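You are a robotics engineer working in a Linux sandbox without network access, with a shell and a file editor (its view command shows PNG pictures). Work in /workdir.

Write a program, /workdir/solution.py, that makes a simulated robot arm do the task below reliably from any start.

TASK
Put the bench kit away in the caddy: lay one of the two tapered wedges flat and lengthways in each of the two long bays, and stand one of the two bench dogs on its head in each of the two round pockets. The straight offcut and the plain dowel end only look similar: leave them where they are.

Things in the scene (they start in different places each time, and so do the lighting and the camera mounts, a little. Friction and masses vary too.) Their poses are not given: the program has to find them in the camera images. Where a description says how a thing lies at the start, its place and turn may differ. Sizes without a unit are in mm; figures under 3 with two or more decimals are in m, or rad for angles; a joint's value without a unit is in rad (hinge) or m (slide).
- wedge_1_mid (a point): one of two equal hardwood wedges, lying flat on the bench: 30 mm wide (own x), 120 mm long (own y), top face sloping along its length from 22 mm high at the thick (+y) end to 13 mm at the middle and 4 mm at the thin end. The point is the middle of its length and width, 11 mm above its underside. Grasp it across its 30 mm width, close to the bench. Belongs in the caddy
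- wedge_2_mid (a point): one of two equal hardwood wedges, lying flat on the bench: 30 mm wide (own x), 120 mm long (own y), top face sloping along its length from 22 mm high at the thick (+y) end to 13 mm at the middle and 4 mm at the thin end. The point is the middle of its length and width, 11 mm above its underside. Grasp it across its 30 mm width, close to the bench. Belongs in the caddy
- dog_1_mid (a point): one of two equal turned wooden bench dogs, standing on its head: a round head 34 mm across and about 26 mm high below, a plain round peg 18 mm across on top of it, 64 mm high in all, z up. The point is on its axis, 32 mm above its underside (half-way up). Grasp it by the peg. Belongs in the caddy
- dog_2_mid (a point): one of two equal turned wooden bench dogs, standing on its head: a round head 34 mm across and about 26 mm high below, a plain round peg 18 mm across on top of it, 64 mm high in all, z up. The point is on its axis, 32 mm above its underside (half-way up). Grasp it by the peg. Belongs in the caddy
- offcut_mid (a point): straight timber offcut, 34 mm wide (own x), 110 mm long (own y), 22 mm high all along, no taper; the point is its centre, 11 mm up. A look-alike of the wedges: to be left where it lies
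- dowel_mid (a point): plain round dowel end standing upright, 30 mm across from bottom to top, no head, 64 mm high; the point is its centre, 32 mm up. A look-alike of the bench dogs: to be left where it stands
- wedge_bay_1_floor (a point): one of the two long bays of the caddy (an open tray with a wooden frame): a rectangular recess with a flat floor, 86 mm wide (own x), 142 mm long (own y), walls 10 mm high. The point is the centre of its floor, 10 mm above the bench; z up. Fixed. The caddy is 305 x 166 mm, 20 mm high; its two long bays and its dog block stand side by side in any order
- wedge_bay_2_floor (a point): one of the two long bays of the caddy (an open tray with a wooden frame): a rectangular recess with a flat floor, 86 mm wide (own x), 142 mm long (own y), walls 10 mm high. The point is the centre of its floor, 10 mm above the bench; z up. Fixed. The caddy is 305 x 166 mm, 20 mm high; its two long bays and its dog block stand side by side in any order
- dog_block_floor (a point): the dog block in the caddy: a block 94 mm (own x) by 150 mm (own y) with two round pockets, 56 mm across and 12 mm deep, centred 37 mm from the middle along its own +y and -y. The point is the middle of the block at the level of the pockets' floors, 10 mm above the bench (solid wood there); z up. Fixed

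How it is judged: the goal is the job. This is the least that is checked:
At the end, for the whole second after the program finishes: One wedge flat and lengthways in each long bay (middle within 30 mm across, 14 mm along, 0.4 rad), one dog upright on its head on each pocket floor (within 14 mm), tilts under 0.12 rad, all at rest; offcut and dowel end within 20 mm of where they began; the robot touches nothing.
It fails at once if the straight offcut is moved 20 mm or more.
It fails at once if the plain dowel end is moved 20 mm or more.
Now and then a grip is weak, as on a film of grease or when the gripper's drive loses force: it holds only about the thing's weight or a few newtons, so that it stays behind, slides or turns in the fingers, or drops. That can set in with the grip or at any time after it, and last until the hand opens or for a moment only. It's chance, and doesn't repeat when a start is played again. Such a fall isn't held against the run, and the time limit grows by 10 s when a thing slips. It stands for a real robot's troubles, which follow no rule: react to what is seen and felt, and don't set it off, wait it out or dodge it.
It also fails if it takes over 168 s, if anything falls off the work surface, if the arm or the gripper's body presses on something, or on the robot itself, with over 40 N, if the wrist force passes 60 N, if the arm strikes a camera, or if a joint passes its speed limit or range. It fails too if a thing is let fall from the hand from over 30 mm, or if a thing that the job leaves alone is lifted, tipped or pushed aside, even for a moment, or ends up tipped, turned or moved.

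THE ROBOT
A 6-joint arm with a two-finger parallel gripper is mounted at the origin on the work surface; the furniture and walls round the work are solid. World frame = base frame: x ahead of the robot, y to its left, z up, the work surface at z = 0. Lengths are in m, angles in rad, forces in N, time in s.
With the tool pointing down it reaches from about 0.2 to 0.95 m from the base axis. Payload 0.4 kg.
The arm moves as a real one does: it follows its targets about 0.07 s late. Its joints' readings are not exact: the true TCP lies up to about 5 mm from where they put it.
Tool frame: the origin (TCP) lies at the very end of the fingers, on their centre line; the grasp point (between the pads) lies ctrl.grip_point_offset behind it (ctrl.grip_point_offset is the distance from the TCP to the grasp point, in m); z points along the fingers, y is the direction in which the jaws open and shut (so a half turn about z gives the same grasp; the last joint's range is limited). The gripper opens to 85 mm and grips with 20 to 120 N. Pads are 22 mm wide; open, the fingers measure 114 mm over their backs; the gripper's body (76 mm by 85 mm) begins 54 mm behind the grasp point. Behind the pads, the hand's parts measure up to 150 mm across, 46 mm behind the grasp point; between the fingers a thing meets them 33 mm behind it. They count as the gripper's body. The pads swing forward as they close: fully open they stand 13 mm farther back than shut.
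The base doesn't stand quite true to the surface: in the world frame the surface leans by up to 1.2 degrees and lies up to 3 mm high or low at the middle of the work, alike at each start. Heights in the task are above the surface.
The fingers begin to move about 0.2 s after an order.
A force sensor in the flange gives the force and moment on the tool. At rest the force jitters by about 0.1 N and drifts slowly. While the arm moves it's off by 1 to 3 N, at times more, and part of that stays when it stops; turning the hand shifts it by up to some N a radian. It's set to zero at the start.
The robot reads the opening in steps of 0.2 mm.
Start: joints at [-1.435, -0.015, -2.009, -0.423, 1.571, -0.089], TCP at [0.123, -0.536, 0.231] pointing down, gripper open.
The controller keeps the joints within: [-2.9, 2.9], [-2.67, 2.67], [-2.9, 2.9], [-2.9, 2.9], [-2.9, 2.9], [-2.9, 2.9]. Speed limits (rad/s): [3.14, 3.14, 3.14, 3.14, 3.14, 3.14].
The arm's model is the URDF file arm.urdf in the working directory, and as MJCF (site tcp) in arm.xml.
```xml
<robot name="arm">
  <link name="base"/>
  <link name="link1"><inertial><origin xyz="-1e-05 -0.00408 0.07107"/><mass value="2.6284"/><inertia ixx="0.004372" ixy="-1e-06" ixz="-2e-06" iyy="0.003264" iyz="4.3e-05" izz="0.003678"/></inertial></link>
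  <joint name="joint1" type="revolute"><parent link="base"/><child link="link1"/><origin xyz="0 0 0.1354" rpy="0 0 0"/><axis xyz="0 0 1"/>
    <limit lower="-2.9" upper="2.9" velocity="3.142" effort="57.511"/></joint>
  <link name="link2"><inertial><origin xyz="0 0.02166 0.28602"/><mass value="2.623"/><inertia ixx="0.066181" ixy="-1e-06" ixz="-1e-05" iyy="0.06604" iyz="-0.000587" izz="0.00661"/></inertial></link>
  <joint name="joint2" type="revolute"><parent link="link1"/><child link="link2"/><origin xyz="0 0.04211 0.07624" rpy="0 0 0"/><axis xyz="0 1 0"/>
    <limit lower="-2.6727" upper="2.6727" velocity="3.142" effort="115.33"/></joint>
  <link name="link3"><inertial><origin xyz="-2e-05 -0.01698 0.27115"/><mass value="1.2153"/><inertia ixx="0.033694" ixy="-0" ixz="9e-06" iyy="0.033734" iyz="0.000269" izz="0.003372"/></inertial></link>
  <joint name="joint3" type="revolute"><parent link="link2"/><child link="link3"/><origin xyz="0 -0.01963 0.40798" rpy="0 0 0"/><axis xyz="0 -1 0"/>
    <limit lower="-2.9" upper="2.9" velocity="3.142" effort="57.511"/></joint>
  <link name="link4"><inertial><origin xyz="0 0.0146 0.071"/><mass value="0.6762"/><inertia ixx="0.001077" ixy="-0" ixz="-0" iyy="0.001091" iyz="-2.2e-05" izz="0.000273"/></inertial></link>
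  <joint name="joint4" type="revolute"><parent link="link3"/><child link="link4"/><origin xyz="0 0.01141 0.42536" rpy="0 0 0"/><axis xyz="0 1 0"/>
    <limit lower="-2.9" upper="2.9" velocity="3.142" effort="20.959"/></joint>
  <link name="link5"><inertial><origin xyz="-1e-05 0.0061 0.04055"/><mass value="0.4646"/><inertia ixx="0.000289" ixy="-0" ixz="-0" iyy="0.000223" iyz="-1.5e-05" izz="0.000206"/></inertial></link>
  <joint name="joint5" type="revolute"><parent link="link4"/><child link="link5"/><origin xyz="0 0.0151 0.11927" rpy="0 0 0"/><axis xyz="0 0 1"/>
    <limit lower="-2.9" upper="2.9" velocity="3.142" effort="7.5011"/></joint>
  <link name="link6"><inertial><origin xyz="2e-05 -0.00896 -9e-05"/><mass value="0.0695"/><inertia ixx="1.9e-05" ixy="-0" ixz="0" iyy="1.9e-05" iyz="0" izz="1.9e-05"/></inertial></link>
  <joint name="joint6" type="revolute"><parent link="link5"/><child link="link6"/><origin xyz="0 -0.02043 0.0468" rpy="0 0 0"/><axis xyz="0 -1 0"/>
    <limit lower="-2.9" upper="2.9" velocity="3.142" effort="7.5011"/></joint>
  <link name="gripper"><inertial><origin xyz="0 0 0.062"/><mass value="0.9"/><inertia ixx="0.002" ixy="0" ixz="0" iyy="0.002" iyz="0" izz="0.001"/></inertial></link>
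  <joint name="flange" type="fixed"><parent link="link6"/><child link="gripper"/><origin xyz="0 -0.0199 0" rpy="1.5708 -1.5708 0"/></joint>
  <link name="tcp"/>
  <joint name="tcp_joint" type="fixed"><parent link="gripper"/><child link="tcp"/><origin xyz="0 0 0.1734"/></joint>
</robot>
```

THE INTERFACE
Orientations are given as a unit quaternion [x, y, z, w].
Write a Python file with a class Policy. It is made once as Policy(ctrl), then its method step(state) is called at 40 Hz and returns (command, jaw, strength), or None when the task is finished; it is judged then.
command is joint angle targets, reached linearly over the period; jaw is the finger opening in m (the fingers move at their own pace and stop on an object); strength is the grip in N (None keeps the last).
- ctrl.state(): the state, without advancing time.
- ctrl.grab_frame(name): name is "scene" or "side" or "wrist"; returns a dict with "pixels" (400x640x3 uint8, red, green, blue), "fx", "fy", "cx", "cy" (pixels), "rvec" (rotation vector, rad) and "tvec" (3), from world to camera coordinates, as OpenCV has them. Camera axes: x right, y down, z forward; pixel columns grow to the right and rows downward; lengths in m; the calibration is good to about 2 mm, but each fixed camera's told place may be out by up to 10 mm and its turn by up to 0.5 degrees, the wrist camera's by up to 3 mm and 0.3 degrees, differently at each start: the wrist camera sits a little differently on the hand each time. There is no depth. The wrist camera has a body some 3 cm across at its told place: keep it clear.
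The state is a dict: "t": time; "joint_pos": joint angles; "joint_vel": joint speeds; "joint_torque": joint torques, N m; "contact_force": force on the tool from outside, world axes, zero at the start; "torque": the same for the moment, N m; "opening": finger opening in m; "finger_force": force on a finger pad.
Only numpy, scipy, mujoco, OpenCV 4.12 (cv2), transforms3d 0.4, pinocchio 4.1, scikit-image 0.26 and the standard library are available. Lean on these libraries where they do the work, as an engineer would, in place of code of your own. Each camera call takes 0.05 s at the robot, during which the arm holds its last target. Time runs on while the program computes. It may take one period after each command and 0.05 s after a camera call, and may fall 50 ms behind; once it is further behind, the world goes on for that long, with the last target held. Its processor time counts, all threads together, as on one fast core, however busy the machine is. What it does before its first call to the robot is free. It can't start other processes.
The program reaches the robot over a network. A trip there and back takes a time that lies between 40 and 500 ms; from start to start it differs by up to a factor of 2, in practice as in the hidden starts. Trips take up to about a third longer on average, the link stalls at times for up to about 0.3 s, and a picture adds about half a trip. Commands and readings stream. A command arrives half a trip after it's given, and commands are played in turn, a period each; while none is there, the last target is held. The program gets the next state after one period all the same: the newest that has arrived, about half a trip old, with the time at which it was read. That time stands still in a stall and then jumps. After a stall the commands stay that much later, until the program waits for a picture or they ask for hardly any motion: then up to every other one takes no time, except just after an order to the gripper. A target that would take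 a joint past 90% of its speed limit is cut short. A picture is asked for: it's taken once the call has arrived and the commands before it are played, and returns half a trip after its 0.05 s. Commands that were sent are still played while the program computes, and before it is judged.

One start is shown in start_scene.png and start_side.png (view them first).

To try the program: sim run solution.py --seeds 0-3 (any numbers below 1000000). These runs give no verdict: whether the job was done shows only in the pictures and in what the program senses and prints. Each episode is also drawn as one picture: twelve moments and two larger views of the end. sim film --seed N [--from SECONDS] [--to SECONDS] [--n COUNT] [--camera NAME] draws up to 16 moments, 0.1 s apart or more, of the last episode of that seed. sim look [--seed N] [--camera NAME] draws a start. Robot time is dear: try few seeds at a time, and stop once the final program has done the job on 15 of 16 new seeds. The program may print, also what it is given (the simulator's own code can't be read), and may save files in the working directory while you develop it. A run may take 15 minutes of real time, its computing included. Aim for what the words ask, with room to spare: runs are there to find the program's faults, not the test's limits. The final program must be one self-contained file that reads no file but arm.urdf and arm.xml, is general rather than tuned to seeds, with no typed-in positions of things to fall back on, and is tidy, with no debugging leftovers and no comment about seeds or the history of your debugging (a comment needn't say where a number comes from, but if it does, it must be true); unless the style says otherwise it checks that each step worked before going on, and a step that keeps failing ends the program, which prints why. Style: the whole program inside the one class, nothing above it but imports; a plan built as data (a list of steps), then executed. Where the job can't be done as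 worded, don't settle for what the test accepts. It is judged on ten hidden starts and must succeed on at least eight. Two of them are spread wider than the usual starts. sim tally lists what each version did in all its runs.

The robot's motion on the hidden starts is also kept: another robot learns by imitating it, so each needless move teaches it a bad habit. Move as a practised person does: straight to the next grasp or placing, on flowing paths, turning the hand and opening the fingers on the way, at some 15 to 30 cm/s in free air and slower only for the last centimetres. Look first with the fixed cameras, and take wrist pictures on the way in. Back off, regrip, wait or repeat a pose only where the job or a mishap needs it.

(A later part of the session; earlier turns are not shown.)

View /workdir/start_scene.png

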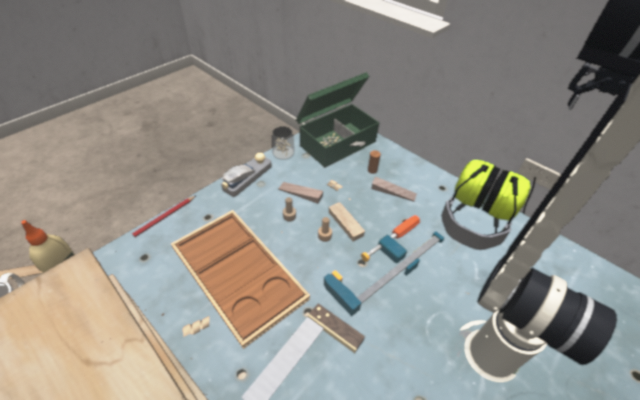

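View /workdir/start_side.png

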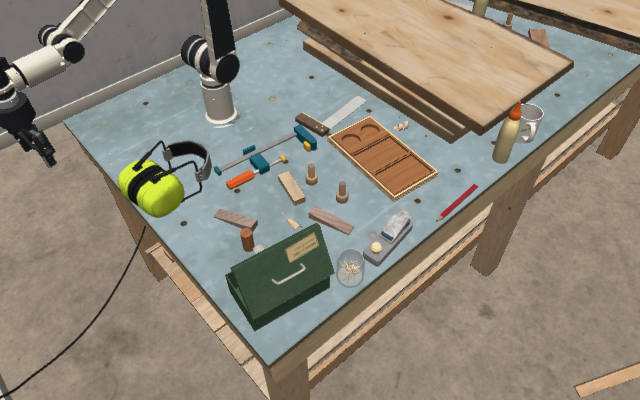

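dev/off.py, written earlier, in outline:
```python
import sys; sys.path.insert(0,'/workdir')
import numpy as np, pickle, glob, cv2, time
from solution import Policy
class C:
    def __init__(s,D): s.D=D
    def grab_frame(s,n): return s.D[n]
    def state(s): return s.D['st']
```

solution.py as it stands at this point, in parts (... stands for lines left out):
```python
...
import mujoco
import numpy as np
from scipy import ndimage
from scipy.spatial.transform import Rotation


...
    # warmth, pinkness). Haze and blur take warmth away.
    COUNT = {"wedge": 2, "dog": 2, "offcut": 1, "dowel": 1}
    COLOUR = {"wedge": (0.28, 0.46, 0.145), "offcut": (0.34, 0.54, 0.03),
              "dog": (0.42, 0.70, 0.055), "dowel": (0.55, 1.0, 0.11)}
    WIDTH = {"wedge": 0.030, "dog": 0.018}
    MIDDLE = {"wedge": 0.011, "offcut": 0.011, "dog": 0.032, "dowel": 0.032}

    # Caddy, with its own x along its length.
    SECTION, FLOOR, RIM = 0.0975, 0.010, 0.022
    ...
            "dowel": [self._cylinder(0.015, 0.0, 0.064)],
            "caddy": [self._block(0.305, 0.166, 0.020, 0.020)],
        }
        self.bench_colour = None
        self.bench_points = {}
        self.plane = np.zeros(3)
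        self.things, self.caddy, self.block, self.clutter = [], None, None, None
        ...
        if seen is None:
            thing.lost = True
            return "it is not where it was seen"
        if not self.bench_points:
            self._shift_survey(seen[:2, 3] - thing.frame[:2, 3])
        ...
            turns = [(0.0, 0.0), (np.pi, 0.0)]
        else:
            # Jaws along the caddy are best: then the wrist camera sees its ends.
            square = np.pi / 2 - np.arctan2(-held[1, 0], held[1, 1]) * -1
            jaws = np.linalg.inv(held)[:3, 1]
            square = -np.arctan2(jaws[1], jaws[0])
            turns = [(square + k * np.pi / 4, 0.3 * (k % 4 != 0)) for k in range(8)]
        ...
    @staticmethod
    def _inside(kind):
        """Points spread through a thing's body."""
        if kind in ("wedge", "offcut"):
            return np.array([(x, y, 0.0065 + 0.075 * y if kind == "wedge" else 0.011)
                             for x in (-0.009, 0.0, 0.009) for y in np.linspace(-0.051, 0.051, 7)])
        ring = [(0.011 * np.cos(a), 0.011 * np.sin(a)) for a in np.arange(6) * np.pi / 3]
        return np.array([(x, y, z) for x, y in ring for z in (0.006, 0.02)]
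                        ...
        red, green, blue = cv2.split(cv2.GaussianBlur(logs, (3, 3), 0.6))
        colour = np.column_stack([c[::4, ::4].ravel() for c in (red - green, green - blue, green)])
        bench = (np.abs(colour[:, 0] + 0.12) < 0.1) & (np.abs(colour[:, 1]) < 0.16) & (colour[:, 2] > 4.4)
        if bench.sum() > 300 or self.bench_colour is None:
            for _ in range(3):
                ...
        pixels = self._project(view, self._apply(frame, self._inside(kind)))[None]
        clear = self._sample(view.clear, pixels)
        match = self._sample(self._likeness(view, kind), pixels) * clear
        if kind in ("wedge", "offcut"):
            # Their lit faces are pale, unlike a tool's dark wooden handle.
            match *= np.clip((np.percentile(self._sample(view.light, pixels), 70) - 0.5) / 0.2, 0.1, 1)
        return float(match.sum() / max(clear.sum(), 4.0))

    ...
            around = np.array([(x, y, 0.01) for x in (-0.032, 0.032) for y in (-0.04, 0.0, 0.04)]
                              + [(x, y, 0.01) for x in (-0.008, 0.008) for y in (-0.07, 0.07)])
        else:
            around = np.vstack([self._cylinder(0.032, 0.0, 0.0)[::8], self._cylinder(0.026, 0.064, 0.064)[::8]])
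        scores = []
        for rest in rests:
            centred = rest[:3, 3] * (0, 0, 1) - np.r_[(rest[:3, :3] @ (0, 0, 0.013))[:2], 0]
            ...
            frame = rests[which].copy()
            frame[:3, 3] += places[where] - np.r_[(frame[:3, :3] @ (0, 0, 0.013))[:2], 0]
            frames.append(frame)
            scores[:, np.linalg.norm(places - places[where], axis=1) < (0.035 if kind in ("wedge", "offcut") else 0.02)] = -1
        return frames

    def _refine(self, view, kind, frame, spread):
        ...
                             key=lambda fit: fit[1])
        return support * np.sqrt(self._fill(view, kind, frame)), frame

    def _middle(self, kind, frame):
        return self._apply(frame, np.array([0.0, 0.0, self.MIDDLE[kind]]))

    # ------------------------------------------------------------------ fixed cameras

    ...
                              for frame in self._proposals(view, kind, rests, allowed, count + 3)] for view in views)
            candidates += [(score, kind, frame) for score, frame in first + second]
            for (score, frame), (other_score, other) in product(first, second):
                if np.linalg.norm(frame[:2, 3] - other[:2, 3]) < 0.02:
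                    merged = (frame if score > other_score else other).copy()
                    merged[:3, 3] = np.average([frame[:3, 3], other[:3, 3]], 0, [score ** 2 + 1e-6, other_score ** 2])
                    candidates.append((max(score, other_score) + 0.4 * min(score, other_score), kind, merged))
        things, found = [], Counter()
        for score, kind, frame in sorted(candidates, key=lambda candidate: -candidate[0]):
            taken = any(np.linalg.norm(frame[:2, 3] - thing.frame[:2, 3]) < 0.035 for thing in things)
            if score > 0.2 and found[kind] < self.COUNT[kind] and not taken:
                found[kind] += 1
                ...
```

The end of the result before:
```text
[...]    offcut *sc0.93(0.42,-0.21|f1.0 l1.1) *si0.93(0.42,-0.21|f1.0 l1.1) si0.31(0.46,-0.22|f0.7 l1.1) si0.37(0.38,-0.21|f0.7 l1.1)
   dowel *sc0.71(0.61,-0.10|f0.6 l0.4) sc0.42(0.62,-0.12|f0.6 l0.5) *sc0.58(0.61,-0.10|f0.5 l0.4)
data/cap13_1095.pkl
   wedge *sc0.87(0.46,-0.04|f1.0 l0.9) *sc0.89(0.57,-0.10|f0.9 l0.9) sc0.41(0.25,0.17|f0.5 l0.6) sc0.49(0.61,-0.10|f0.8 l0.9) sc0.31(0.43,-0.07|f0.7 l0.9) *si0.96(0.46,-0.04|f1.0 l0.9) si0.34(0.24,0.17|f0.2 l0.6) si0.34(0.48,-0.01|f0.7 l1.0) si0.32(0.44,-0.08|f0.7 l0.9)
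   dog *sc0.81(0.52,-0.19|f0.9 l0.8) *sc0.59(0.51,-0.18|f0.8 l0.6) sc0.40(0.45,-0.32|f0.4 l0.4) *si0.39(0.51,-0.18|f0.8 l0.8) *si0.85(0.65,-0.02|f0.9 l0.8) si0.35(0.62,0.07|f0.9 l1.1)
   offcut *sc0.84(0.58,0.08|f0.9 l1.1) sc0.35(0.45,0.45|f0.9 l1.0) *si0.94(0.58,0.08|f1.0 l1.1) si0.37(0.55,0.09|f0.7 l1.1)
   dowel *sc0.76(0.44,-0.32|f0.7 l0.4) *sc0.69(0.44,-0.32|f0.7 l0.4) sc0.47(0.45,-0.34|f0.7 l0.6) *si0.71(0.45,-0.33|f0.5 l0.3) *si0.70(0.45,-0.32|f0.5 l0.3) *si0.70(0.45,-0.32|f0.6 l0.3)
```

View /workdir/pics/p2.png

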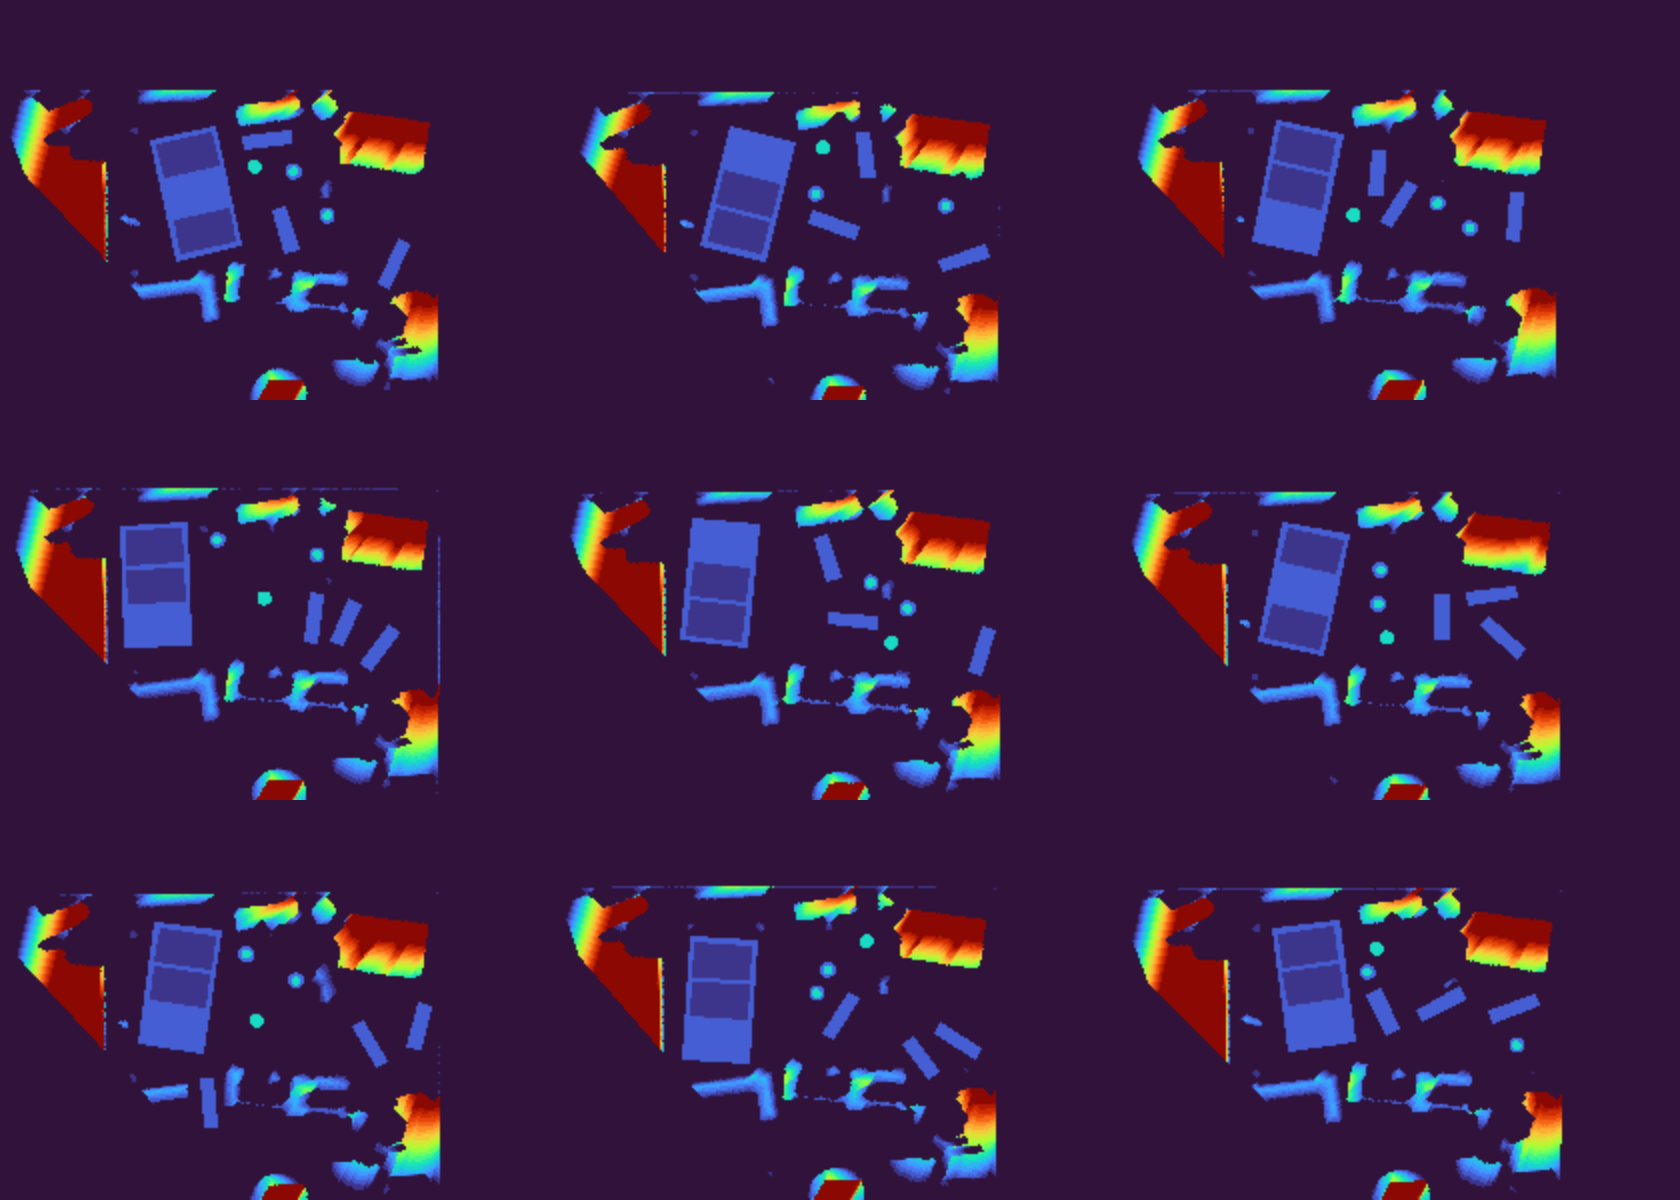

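```bash
cd /workdir; python3 - <<'E'
s=open('solution.py').read()
s=s.replace("np.clip((np.percentile(self._sample(view.light, pixels), 70) - 0.5) / 0.2, 0.1, 1)","np.clip((np.percentile(self._sample(view.light, pixels), 60) - 0.58) / 0.2, 0.05, 1)")
s=s.replace('''            scores[:, np.linalg.norm(places - places[where], axis=1) < (0.035 if kind in ("wedge", "offcut") else 0.02)] = -1
''','''            scores[:, np.linalg.norm(places - places[where], axis=1) < spacing] = -1
''')
s=s.replace('''        if kind in ("wedge", "offcut"):
            around =''','''        if kind in ("wedge", "offcut"):
            spacing = 0.05
            around =''').replace('''        else:
            around = np.vstack''','''        else:
            spacing = 0.032
            around = np.vstack''')
s=s.replace("taken = any(np.linalg.norm(frame[:2, 3] - thing.frame[:2, 3]) < 0.035 for thing in things)","taken = any(self._overlaps(kind, frame, thing) for thing in things)")
s=s.replace('''    def _middle(self, kind, frame):
        return self._apply(frame, np.array([0.0, 0.0, self.MIDDLE[kind]]))
''','''    def _overlaps(self, kind, frame, thing):
        return cdist(self._apply(frame, self._inside(kind)),
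                     self._apply(thing.frame, self._inside(thing.kind))).min() < 0.013
''')
s=s.replace('''    MIDDLE = {"wedge": 0.011, "offcut": 0.011, "dog": 0.032, "dowel": 0.032}\n''','')
s=s.replace("from scipy.spatial.transform","from scipy.spatial.distance import cdist\nfrom scipy.spatial.transform")
s=s.replace('"dowel": (0.55, 1.0, 0.11)','"dowel": (0.52, 1.0, 0.125)')
s=s.replace("np.linalg.norm(frame[:2, 3] - other[:2, 3]) < 0.02:","np.linalg.norm(frame[:2, 3] - other[:2, 3]) < 0.025:")
s=s.replace("            square = np.pi / 2 - np.arctan2(-held[1, 0], held[1, 1]) * -1\n","")
open('solution.py','w').write(s)
E
python3 dev/off.py | cut -c1-22,50-; 
cat > dev/wrap.py <<'E'


import pickle, os, time
_Base = Policy
class Policy(_Base):
    def __init__(s, ctrl):
        s.L=[]; s.P=[]; s.E=[]
        class W:
            def grab_frame(w,n):
                f=ctrl.grab_frame(n)
                s.P.append(dict(name=n,frame=f,st=ctrl.state(),act=s.act,snap=pickle.dumps({k:getattr(s,k) for k in ('things','caddy','block','plane','bench_points','pose','joints','jaw','bench_colour')})))
                return f
            def state(w): return ctrl.state()
        s.act=None
        _Base.__init__(s, W())
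        for n in ('_survey','_approach','_grip','_carry','_set_down','_inspect','_find'):
            def mk(n,f):
                def g(t):
                    s.act=(n,t.name if t else None); t0=s.state['t']
                    r=yield from f(t)
                    s.E.append((n,t.name if t else None,t0,s.state['t'],r))
                    if r: print('t=%.1f'%s.state['t'],end=' ')
                    return r
                g.__name__=n
                return g
            setattr(s,n,mk(n,getattr(s,n)))
    def step(s, st):
        t=time.process_time()
        try: r=_Base.step(s,st)
        except Exception:
            s.dump(); raise
        s.L.append((st,s.pose.copy(),s.jaw,s.act,time.process_time()-t))
        if r is None: s.dump()
        return r
    def dump(s):
        fn='/workdir/data/run_%d_%d.pkl'%(time.time(),os.getpid())
        pickle.dump(dict(L=s.L,P=s.P,E=s.E,things=s.things,caddy=s.caddy,clutter=s.clutter),open(fn,'wb')); print(fn)
E
cat > dev/go.sh <<'E'
cd /workdir; cat solution.py dev/wrap.py $2 > dev/logged.py; sim run dev/logged.py --seeds $1
E
bash dev/go.sh 0-2
```

```text
data/cap0_987.pkl 0.71] [('wedge 1', 1.24), ('offcut 1', 1.21), ('dog 1', 1.2), ('dog 2', 1.17), ('dowel 1', 1.09), ('wedge 2', 0.78)]
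data/cap1_988.pkl 0.563] [('wedge 1', 1.33), ('wedge 2', 1.3), ('dog 1', 1.24), ('dowel 1', 1.16), ('offcut 1', 1.14), ('dog 2', 1.12)]
data/cap2_1025.pkl 0.53] [('wedge 1', 1.31), ('wedge 2', 1.24), ('offcut 1', 1.22), ('dog 1', 1.15), ('dog 2', 1.09)]
data/cap3_1026.pkl 0.542] [('wedge 1', 1.33), ('wedge 2', 1.26), ('dog 1', 1.2), ('offcut 1', 1.19), ('dog 2', 0.91), ('dowel 1', 0.48)]
data/cap4_1030.pkl 0.55] [('wedge 1', 1.35), ('offcut 1', 1.3), ('wedge 2', 1.24), ('dog 1', 1.16), ('dog 2', 1.0), ('dowel 1', 0.57)]
data/cap5_1028.pkl 0.4 ] [('wedge 1', 1.32), ('dowel 1', 1.27), ('dog 1', 1.25), ('dog 2', 1.2), ('offcut 1', 1.19), ('wedge 2', 1.17)]
data/cap6_1060.pkl 0.51] [('wedge 1', 1.31), ('offcut 1', 1.25), ('dog 1', 1.24), ('dowel 1', 1.16), ('dog 2', 1.04), ('wedge 2', 0.62)]
data/cap7_1057.pkl 0.56] [('wedge 1', 1.31), ('wedge 2', 1.3), ('offcut 1', 1.2), ('dog 1', 1.08), ('dog 2', 1.01), ('dowel 1', 0.7)]
data/cap8_1063.pkl 0.598] [('offcut 1', 1.29), ('wedge 1', 1.28), ('dog 1', 1.23), ('wedge 2', 1.13), ('dowel 1', 1.04), ('dog 2', 0.82)]
data/cap9_1065.pkl 0.41] [('wedge 1', 1.34), ('wedge 2', 1.33), ('offcut 1', 1.25), ('dog 1', 1.18), ('dog 2', 1.15), ('dowel 1', 0.75)]
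data/cap10_1089.pkl 0.4 ] [('wedge 1', 1.23), ('dog 1', 1.2), ('offcut 1', 1.15), ('dog 2', 1.01), ('dowel 1', 0.85), ('wedge 2', 0.78)]
data/cap11_1092.pkl 0.82] [('wedge 1', 1.34), ('wedge 2', 1.33), ('offcut 1', 1.28), ('dog 1', 1.16), ('dog 2', 0.93), ('dowel 1', 0.84)]
data/cap12_1098.pkl 0.48] [('wedge 1', 1.35), ('wedge 2', 1.34), ('offcut 1', 1.31), ('dog 1', 1.18), ('dog 2', 1.16), ('dowel 1', 0.61)]
data/cap13_1095.pkl 0.52] [('wedge 1', 1.3), ('offcut 1', 1.27), ('dog 1', 1.08), ('dog 2', 0.96), ('dowel 1', 0.95), ('wedge 2', 0.89)]
seed 0: ran (34.87 s, 0.53 s of it while the program computed)
  peaks (forces smoothed over 0.04 s; joint_speed as a share of its limit): {'wrist_N': 11.52, 'joint_speed': 0.32}
  printed:
    The kit is in the caddy.
    /workdir/data/run_1799219956_1460.pkl
seed 1: ran (11.56 s, 0.57 s of it while the program computed)
  peaks (forces smoothed over 0.04 s; joint_speed as a share of its limit): {'wrist_N': 3.47, 'joint_speed': 0.33}
  printed:
    t=5.2 carry (wedge 1) failed: it slipped out of the fingers
    t=6.6 find (wedge 1) failed: it is nowhere to be seen
    t=7.5 find (wedge 1) failed: it is nowhere to be seen
    t=8.4 find (wedge 1) failed: it is nowhere to be seen
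    t=9.3 find (wedge 1) failed: it is nowhere to be seen
    t=10.2 Giving up: find (wedge 1) keeps failing: it is nowhere to be seen
    /workdir/data/run_1799219930_1461.pkl
seed 2: ran (36.51 s, 0.52 s of it while the program computed)
  peaks (forces smoothed over 0.04 s; joint_speed as a share of its limit): {'wrist_N': 6.3, 'joint_speed': 0.56}
  printed:
    The kit is in the caddy.
    /workdir/data/run_1799219952_1462.pkl
seed 0 drawn, picture: /workdir/pics/film_18_0.png
seed 1 drawn, picture: /workdir/pics/film_18_1.png
seed 2 drawn, picture: /workdir/pics/film_18_2.png
3 run
```

View /workdir/pics/film_18_0.png

```bash
cd /workdir; cat > dev/rep.py <<'E'
from off import *
def restore(D,P):
    p=Policy(C({P['name']:P['frame'],'st':P['st']}))
    for k,v in pickle.loads(P['snap']).items(): setattr(p,k,v)
    p.clutter=D['clutter'];p.state=P['st'];v=p._picture(P['name'])
    t=next((t for t in p.things if P['act'] and t.name==P['act'][1]),None)
    return p,v,t
if __name__=='__main__':
  ims=[]
  for fn in sys.argv[1:]:
    D=pickle.load(open(fn,'rb'));print(fn,[(e[0],round(e[3]-e[2],1)) for e in D['E']])
    print('cpu',[(l[3][0],round(l[4],2)) for l in D['L'] if l[4]>.06])
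    for P in D['P']:
        if P['name']!='wrist': continue
        p,v,t=restore(D,P);it=[];log=[]
        fit=p._fit
        def F(view,k,f,*a):
            o=fit(view,k,f,*a);log.append((k,f,o));return o
        p._fit=F;a=P['act'][0]
        hand=p._forward(P['st']['joint_pos'])
        if a=='_approach':
            g=p._sight(v,t)
            if g is not None: it.append((t.kind,g));print(t.name,'seen',g[:3,3],'d',g[:2,3]-t.frame[:2,3],'n',g[:2,2],[round(l[2][1],2) for l in log],round(p._fill(v,t.kind,g),2))
        if a in('_carry','_inspect'):
            p._sight_caddy(v);g=log[-1][2][0];it.append(('caddy',g));print('  caddy',g[:3,3],'n',g[:2,2],round(log[-1][2][1],2),'plane',p.plane)
        if a=='_carry':
            p._sight_held(v,t);g=log[-1][2][0];it.append((t.kind,g));d=np.linalg.inv(hand)@g
            print('  held',d[:3,3]-t.held[:3,3],cv2.Rodrigues(d[:3,:3]@t.held[:3,:3].T)[0].ravel(),round(log[-1][2][1],2),'lag',hand[:3,3]-p.pose[:3])
        if a in('_set_down','_inspect'):
            for x in ([t] if t else [x for x in p.things if x.stowed]):
                p._confirm(v,x);g=log[-1][2][0];it.append((x.kind,g));l=np.linalg.inv(p._slot(x.slot))@g
                print('  placed',x.name,l[:3,3],l[:2,2],round(log[-1][2][1],2),round(p._fill(v,x.kind,g),2))
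        v.pixels[...,2]+=(1-v.clear)*90
        ims.append(cv2.resize(draw(p,v,it,1),(480,300),interpolation=cv2.INTER_AREA))
  while len(ims)%4: ims.append(ims[0]*0)
  cv2.imwrite('pics/p.png',np.vstack([np.hstack(ims[i:i+4]) for i in range(0,len(ims),4)])[...,::-1])
E
python3 dev/rep.py data/run_*1460.pkl data/run_*1462.pkl data/run_*1461.pkl; python3 - <<'E'
import pickle,glob
D=pickle.load(open(glob.glob('/workdir/data/run_*1461.pkl')[0],'rb'))
for st,p,j,a,c in D['L']:
    if 3.8<st['t']<5.4: print(round(st['t'],2),a[0],p[:3].round(3),round(st['opening'],4),round(st['finger_force'],1),st['contact_force'].round(1))
E
```

View /workdir/pics/p.png

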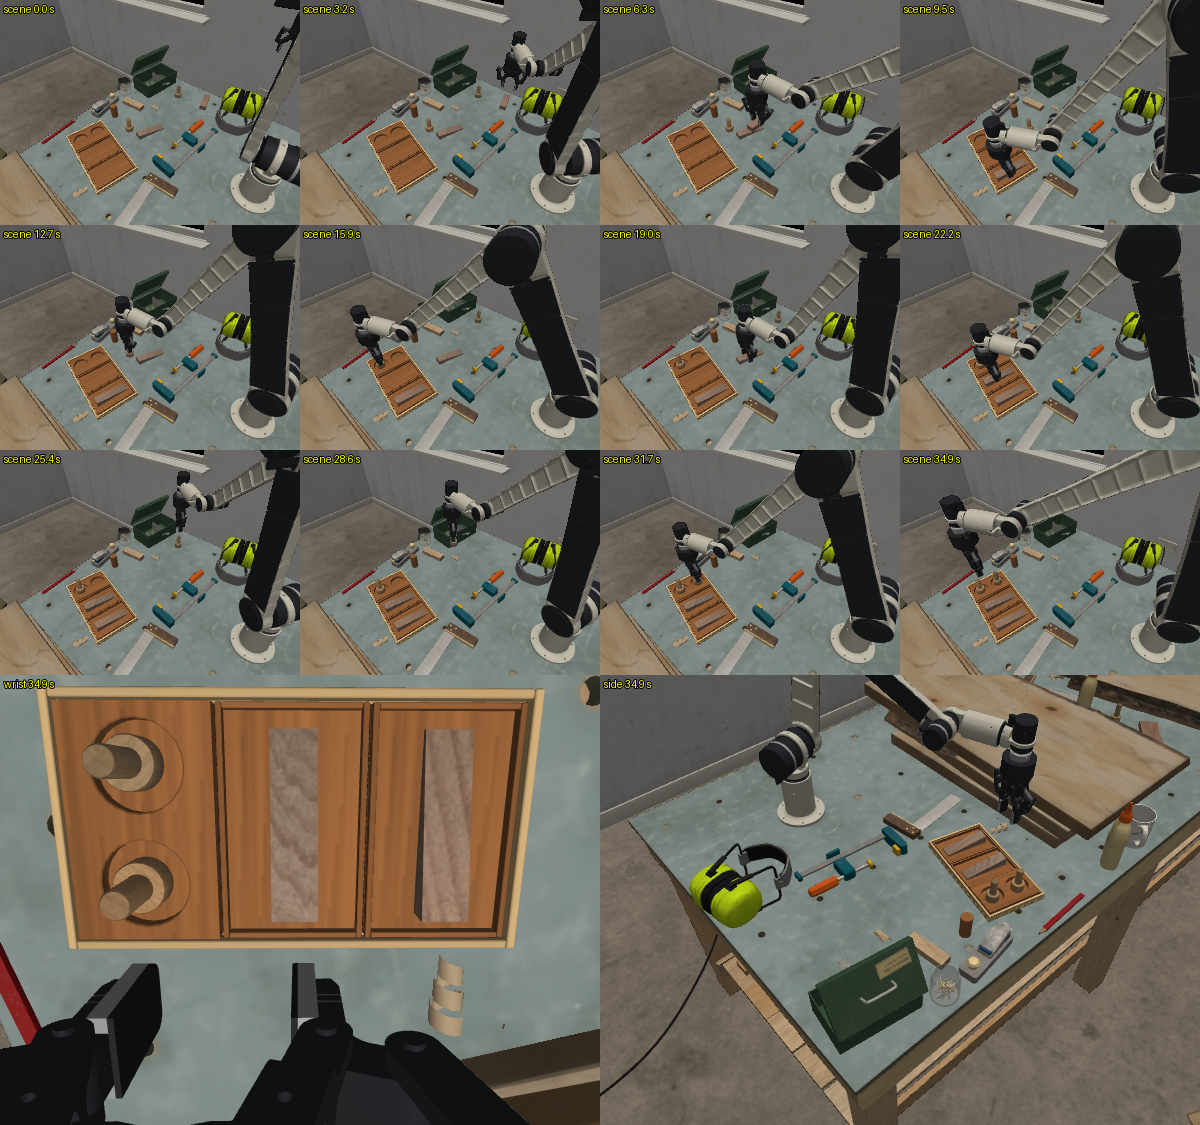

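```text
data/run_1799219956_1460.pkl [('_survey', 0.4), ('_approach', 2.5), ('_grip', 1.6), ('_carry', 2.8), ('_set_down', 1.8), ('_approach', 1.8), ('_grip', 1.6), ('_carry', 1.6), ('_set_down', 1.7), ('_approach', 1.8), ('_grip', 1.6), ('_carry', 1.7), ('_set_down', 1.7), ('_approach', 2.9), ('_grip', 1.7), ('_carry', 2.6), ('_set_down', 2.1), ('_inspect', 1.5)]
cpu [('_approach', 0.57)]
wedge 2 seen [ 0.3551 -0.3123 -0.0036] d [0.0036 0.0008] n [-0.0039 -0.0006] [0.94, 0.63] 0.94
  caddy [ 0.5169  0.2297 -0.0006] n [-0.0025 -0.005 ] 0.86 plane [-0.0017  0.0022  0.0046]
  held [0.0006 0.0028 0.0018] [ 0.0015  0.001  -0.0036] 0.98 lag [-0.0012 -0.0004 -0.0007]
  placed wedge 2 [ 0.0011 -0.0001  0.0025] [0.0034 0.0022] 0.97 0.97
dog 1 seen [ 0.518   0.0636 -0.0047] d [0.0029 0.005 ] n [-0.0053 -0.0031] [0.83] 0.8
  caddy [ 0.5187  0.2305 -0.0014] n [ 0.0047 -0.0062] 0.83 plane [-0.0033 -0.0049  0.0043]
  held [ 0.0003  0.0026 -0.0008] [0.0005 0.0103 0.0014] 0.82 lag [-0.0009 -0.0007 -0.0007]
  placed dog 1 [ 0.0017 -0.0003  0.0025] [ 0.0153 -0.0034] 0.66 0.83
wedge 1 seen [0.438  0.0149 0.0001] d [0.0023 0.0032] n [ 0.0018 -0.0032] [0.64, 0.94] 0.93
  caddy [ 0.5168  0.2295 -0.0007] n [ 0.0097 -0.0077] 0.85 plane [-0.0026 -0.0111  0.0074]
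  held [0.0007 0.0028 0.0018] [ 0.0017  0.0047 -0.002 ] 0.98 lag [-0.001  -0.0006 -0.0007]
  placed wedge 1 [ 0.0014 -0.0002  0.003 ] [ 0.0082 -0.004 ] 0.96 0.98
dog 2 seen [ 0.4905 -0.2629 -0.0094] d [0.0071 0.0035] n [ 0.0073 -0.0039] [0.83] 0.94
  caddy [ 0.5187  0.2294 -0.0015] n [ 0.0263 -0.0147] 0.85 plane [-0.004  -0.0267  0.0142]
  held [ 0.0014  0.0027 -0.0007] [-0.0018  0.0152  0.0016] 0.72 lag [-0.0004 -0.0007  0.0001]
  placed dog 2 [0.0017 0.0004 0.0027] [ 0.0285 -0.017 ] 0.63 0.91
  caddy [0.5197 0.2292 0.0019] n [ 0.0252 -0.0141] 0.71 plane [-0.003  -0.0268  0.0186]
  placed wedge 1 [0.0039 0.0004 0.0013] [0.0176 0.0014] 0.98 0.97
  placed wedge 2 [ 0.0036  0.0009 -0.0027] [0.0353 0.0034] 0.96 0.96
  placed dog 1 [ 0.0009 -0.002  -0.0014] [0.0363 0.0021] 0.83 0.82
  placed dog 2 [-0.001   0.002  -0.0039] [0.0261 0.0004] 0.86 0.89
data/run_1799219952_1462.pkl [('_survey', 0.4), ('_approach', 2.7), ('_grip', 1.6), ('_carry', 2.9), ('_set_down', 1.7), ('_approach', 2.3), ('_grip', 1.7), ('_carry', 2.3), ('_set_down', 1.9), ('_approach', 2.0), ('_grip', 1.6), ('_carry', 1.9), ('_set_down', 1.7), ('_approach', 2.6), ('_grip', 1.7), ('_carry', 2.6), ('_set_down', 1.7), ('_inspect', 1.6)]
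cpu [('_approach', 0.57)]
wedge 2 seen [ 0.4538 -0.3036 -0.0042] d [-0.0024 -0.0156] n [-0.0003 -0.0001] [0.98, 0.65] 0.93
  caddy [0.5242 0.2515 0.0011] n [-0.0019 -0.006 ] 0.86 plane [-0.0013  0.0012  0.0088]
  held [0.0009 0.0025 0.0014] [ 0.0012  0.0014 -0.0019] 0.94 lag [-0.0012 -0.0004 -0.0006]
  placed wedge 2 [0.001  0.     0.0011] [-0.007   0.0086] 0.96 0.94
dog 2 seen [ 0.4859 -0.1005 -0.006 ] d [-0.0023  0.0034] n [-0.0032 -0.0088] [0.7, 0.12] 0.83
  caddy [0.5244 0.2513 0.0001] n [-0.0006 -0.0098] 0.79 plane [-0.0029 -0.0002  0.0083]
  held [ 0.0003  0.0022 -0.0006] [0.0015 0.0029 0.0022] 0.87 lag [-0.0005 -0.001  -0.0006]
  placed dog 2 [ 0.0019  0.0001 -0.0002] [0.0104 0.0097] 0.71 0.65
wedge 1 seen [ 0.4816 -0.0061 -0.0013] d [-0.005  -0.0003] n [-0.0021 -0.0091] [0.97, 0.58] 0.89
  caddy [ 0.5242  0.252  -0.    ] n [ 0.0005 -0.0072] 0.76 plane [-0.0025 -0.0016  0.0086]
  held [0.0007 0.0024 0.0009] [-0.0006 -0.0071 -0.0147] 0.97 lag [-0.0013 -0.0013 -0.0012]
  placed wedge 1 [ 0.0003 -0.0012  0.0023] [0.0066 0.0151] 0.97 0.88
dog 1 seen [ 0.4214 -0.1812 -0.0076] d [-0.0034  0.0023] n [-0.0006 -0.008 ] [0.83] 0.9
  caddy [0.5243 0.2511 0.0006] n [-0.0094 -0.0094] 0.98 plane [-0.0027  0.0096  0.0103]
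  held [ 0.0042  0.0021 -0.0019] [0.0004 0.0551 0.0009] 0.86 lag [-0.0004 -0.0006 -0.0005]
  placed dog 1 [ 0.0024  0.0033 -0.0001] [0.0044 0.0084] 0.73 0.8
  caddy [0.5241 0.2511 0.0006] n [-0.0086 -0.009 ] 0.96 plane [-0.0027  0.0096  0.0103]
  placed wedge 1 [ 0.0006 -0.0016  0.0016] [-0.0084 -0.004 ] 0.98 0.9
  placed wedge 2 [0.0012 0.0004 0.0018] [-0.0088 -0.0045] 0.98 0.81
  placed dog 1 [ 0.0032  0.0042 -0.0001] [-0.0138 -0.0026] 0.77 0.8
  placed dog 2 [0.0026 0.0007 0.0003] [-0.015   0.0095] 0.77 0.72
data/run_1799219930_1461.pkl [('_survey', 0.3), ('_approach', 2.5), ('_grip', 1.6), ('_carry', 0.7), ('_find', 1.4), ('_find', 0.9), ('_find', 0.9), ('_find', 0.9), ('_find', 0.9)]
cpu [('_approach', 0.62)]
wedge 1 seen [ 0.3333 -0.2907 -0.0044] d [-0.0041 -0.0038] n [-0.0002 -0.0012] [0.68, 0.96] 0.89
3.82 _grip [ 0.346 -0.296  0.001] 0.048 0.0 [1.9 3.6 0. ]
3.84 _grip [ 0.346 -0.296  0.   ] 0.048 0.0 [1.4 3.5 0.4]
3.87 _grip [ 0.346 -0.296  0.   ] 0.048 0.0 [1.3 3.4 0.4]
3.89 _grip [ 0.346 -0.296  0.   ] 0.048 0.0 [1.4 3.2 1. ]
3.92 _grip [ 0.346 -0.296  0.   ] 0.048 0.0 [1.3 3.5 0.7]
3.94 _grip [ 0.346 -0.296  0.   ] 0.048 0.0 [1.6 3.2 0.6]
3.98 _grip [ 0.346 -0.296  0.   ] 0.048 0.0 [1.3 3.3 0.7]
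3.99 _grip [ 0.346 -0.296  0.   ] 0.048 0.0 [1.2 3.2 0.9]
4.03 _grip [ 0.346 -0.296  0.   ] 0.048 0.0 [0.9 3.2 0.8]
4.05 _grip [ 0.346 -0.296  0.   ] 0.048 0.0 [1.3 3.5 0.7]
4.07 _grip [ 0.346 -0.296  0.   ] 0.048 0.0 [1.6 3.6 0.8]
4.09 _grip [ 0.346 -0.296  0.   ] 0.048 0.0 [1.4 3.6 0.5]
4.12 _grip [ 0.346 -0.296  0.   ] 0.048 0.0 [1.3 3.4 0.5]
4.15 _grip [ 0.346 -0.296  0.   ] 0.048 0.0 [1.6 3.4 0.6]
4.17 _grip [ 0.346 -0.296  0.   ] 0.048 0.0 [1.5 3.4 0.7]
4.19 _grip [ 0.346 -0.296  0.   ] 0.048 0.0 [1.4 3.4 0.7]
4.22 _grip [ 0.346 -0.296  0.   ] 0.048 0.0 [1.5 3.5 0.5]
4.24 _grip [ 0.346 -0.296  0.   ] 0.048 0.0 [1.5 3.6 0.7]
4.27 _grip [ 0.346 -0.296  0.   ] 0.048 0.0 [1.4 3.4 0.7]
4.29 _grip [ 0.346 -0.296  0.   ] 0.048 0.0 [1.4 3.6 0.6]
4.32 _grip [ 0.346 -0.296  0.   ] 0.0476 0.0 [1.5 3.4 0.8]
4.34 _grip [ 0.346 -0.296  0.   ] 0.0445 0.0 [1.5 3.4 0.5]
4.37 _grip [ 0.346 -0.296  0.   ] 0.0408 0.0 [1.4 3.4 0.6]
4.4 _grip [ 0.346 -0.296  0.   ] 0.036 0.0 [1.3 3.4 0.7]
4.42 _grip [ 0.346 -0.296  0.   ] 0.0334 0.0 [1.5 3.4 0.7]
4.44 _grip [ 0.346 -0.296  0.   ] 0.0297 3.6 [1.  3.7 2.5]
4.47 _carry [ 0.346 -0.296  0.   ] 0.0285 46.9 [3.1 1.5 0.9]
4.5 _carry [ 0.346 -0.296  0.   ] 0.0285 47.3 [0.4 4.4 4.8]
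4.52 _carry [ 0.346 -0.296  0.   ] 0.0285 47.0 [2.2 2.8 1.8]
4.55 _carry [ 0.346 -0.296  0.001] 0.0285 47.2 [1.1 3.7 3.3]
4.58 _carry [ 0.346 -0.296  0.002] 0.0285 47.2 [1.7 3.2 2.9]
4.6 _carry [ 0.346 -0.296  0.003] 0.0285 47.2 [1.6 3.2 2.8]
4.62 _carry [ 0.346 -0.296  0.004] 0.0285 47.2 [1.5 3.2 3. ]
4.64 _carry [ 0.346 -0.296  0.006] 0.0285 47.2 [1.6 3.  2.8]
4.67 _carry [ 0.346 -0.296  0.009] 0.0285 47.1 [1.6 2.9 2.5]
4.69 _carry [ 0.346 -0.295  0.011] 0.0285 47.1 [2.1 2.4 2.6]
4.72 _carry [ 0.346 -0.294  0.015] 0.0295 15.1 [1.5 3.4 0.3]
4.74 _carry [ 0.347 -0.293  0.018] 0.0299 6.5 [ 2.1  3.4 -0.8]
4.77 _carry [ 0.347 -0.29   0.021] 0.0299 4.1 [ 1.6  3.4 -0.6]
4.8 _carry [ 0.348 -0.288  0.025] 0.0299 2.8 [ 2.   3.4 -0.3]
4.83 _carry [ 0.348 -0.284  0.028] 0.0299 2.4 [ 1.9  3.5 -0.8]
4.84 _carry [ 0.349 -0.28   0.031] 0.0299 2.1 [ 2.1  3.1 -0.4]
4.88 _carry [ 0.35  -0.275  0.034] 0.0299 0.9 [2.3 2.9 0. ]
4.9 _carry [ 0.35  -0.269  0.037] 0.0288 0.0 [ 1.6  3.1 -0.1]
4.92 _carry [ 0.351 -0.263  0.04 ] 0.0262 0.0 [ 1.2  2.2 -0.6]
4.95 _carry [ 0.352 -0.258  0.043] 0.0209 0.0 [ 1.2  1.3 -0.3]
4.97 _carry [ 0.353 -0.253  0.045] 0.0167 0.0 [1.5 2.  1. ]
5.0 _carry [ 0.354 -0.248  0.047] 0.0128 0.0 [0.  0.7 1.1]
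5.03 _carry [ 0.354 -0.245  0.049] 0.0088 0.0 [1.3 1.4 0.4]
5.05 _carry [ 0.355 -0.241  0.051] 0.0046 0.0 [0.2 1.7 0.3]
5.08 _carry [ 0.355 -0.239  0.052] 0.0012 0.0 [0.8 2.6 0.5]
5.1 _carry [ 0.355 -0.237  0.053] 0.0002 0.0 [1.7 3.2 0.6]
5.12 _carry [ 0.356 -0.236  0.053] 0.0 0.0 [1.8 2.  1.3]
5.15 _carry [ 0.356 -0.235  0.053] 0.0 0.0 [1.3 2.3 1.3]
5.17 _find [ 0.356 -0.235  0.054] 0.0 0.0 [5.4 7.1 1. ]
5.2 _find [ 0.356 -0.235  0.054] 0.0 0.0 [1.  3.1 1. ]
5.22 _find [ 0.356 -0.235  0.054] 0.0 0.0 [1.4 3.5 0.5]
5.24 _find [ 0.356 -0.235  0.055] 0.0 0.0 [2.  4.4 0.1]
5.27 _find [ 0.355 -0.235  0.056] 0.0 0.0 [1.5 3.3 0.2]
5.3 _find [ 0.355 -0.235  0.058] 0.0 0.0 [1.5 3.  1.1]
5.33 _find [ 0.355 -0.234  0.061] 0.0 0.0 [1.3 3.  1. ]
5.35 _find [ 0.354 -0.234  0.064] 0.0 0.0 [1.6 2.3 0.5]
5.37 _find [ 0.354 -0.234  0.068] 0.0 0.0 [1.6 2.5 0.5]
```

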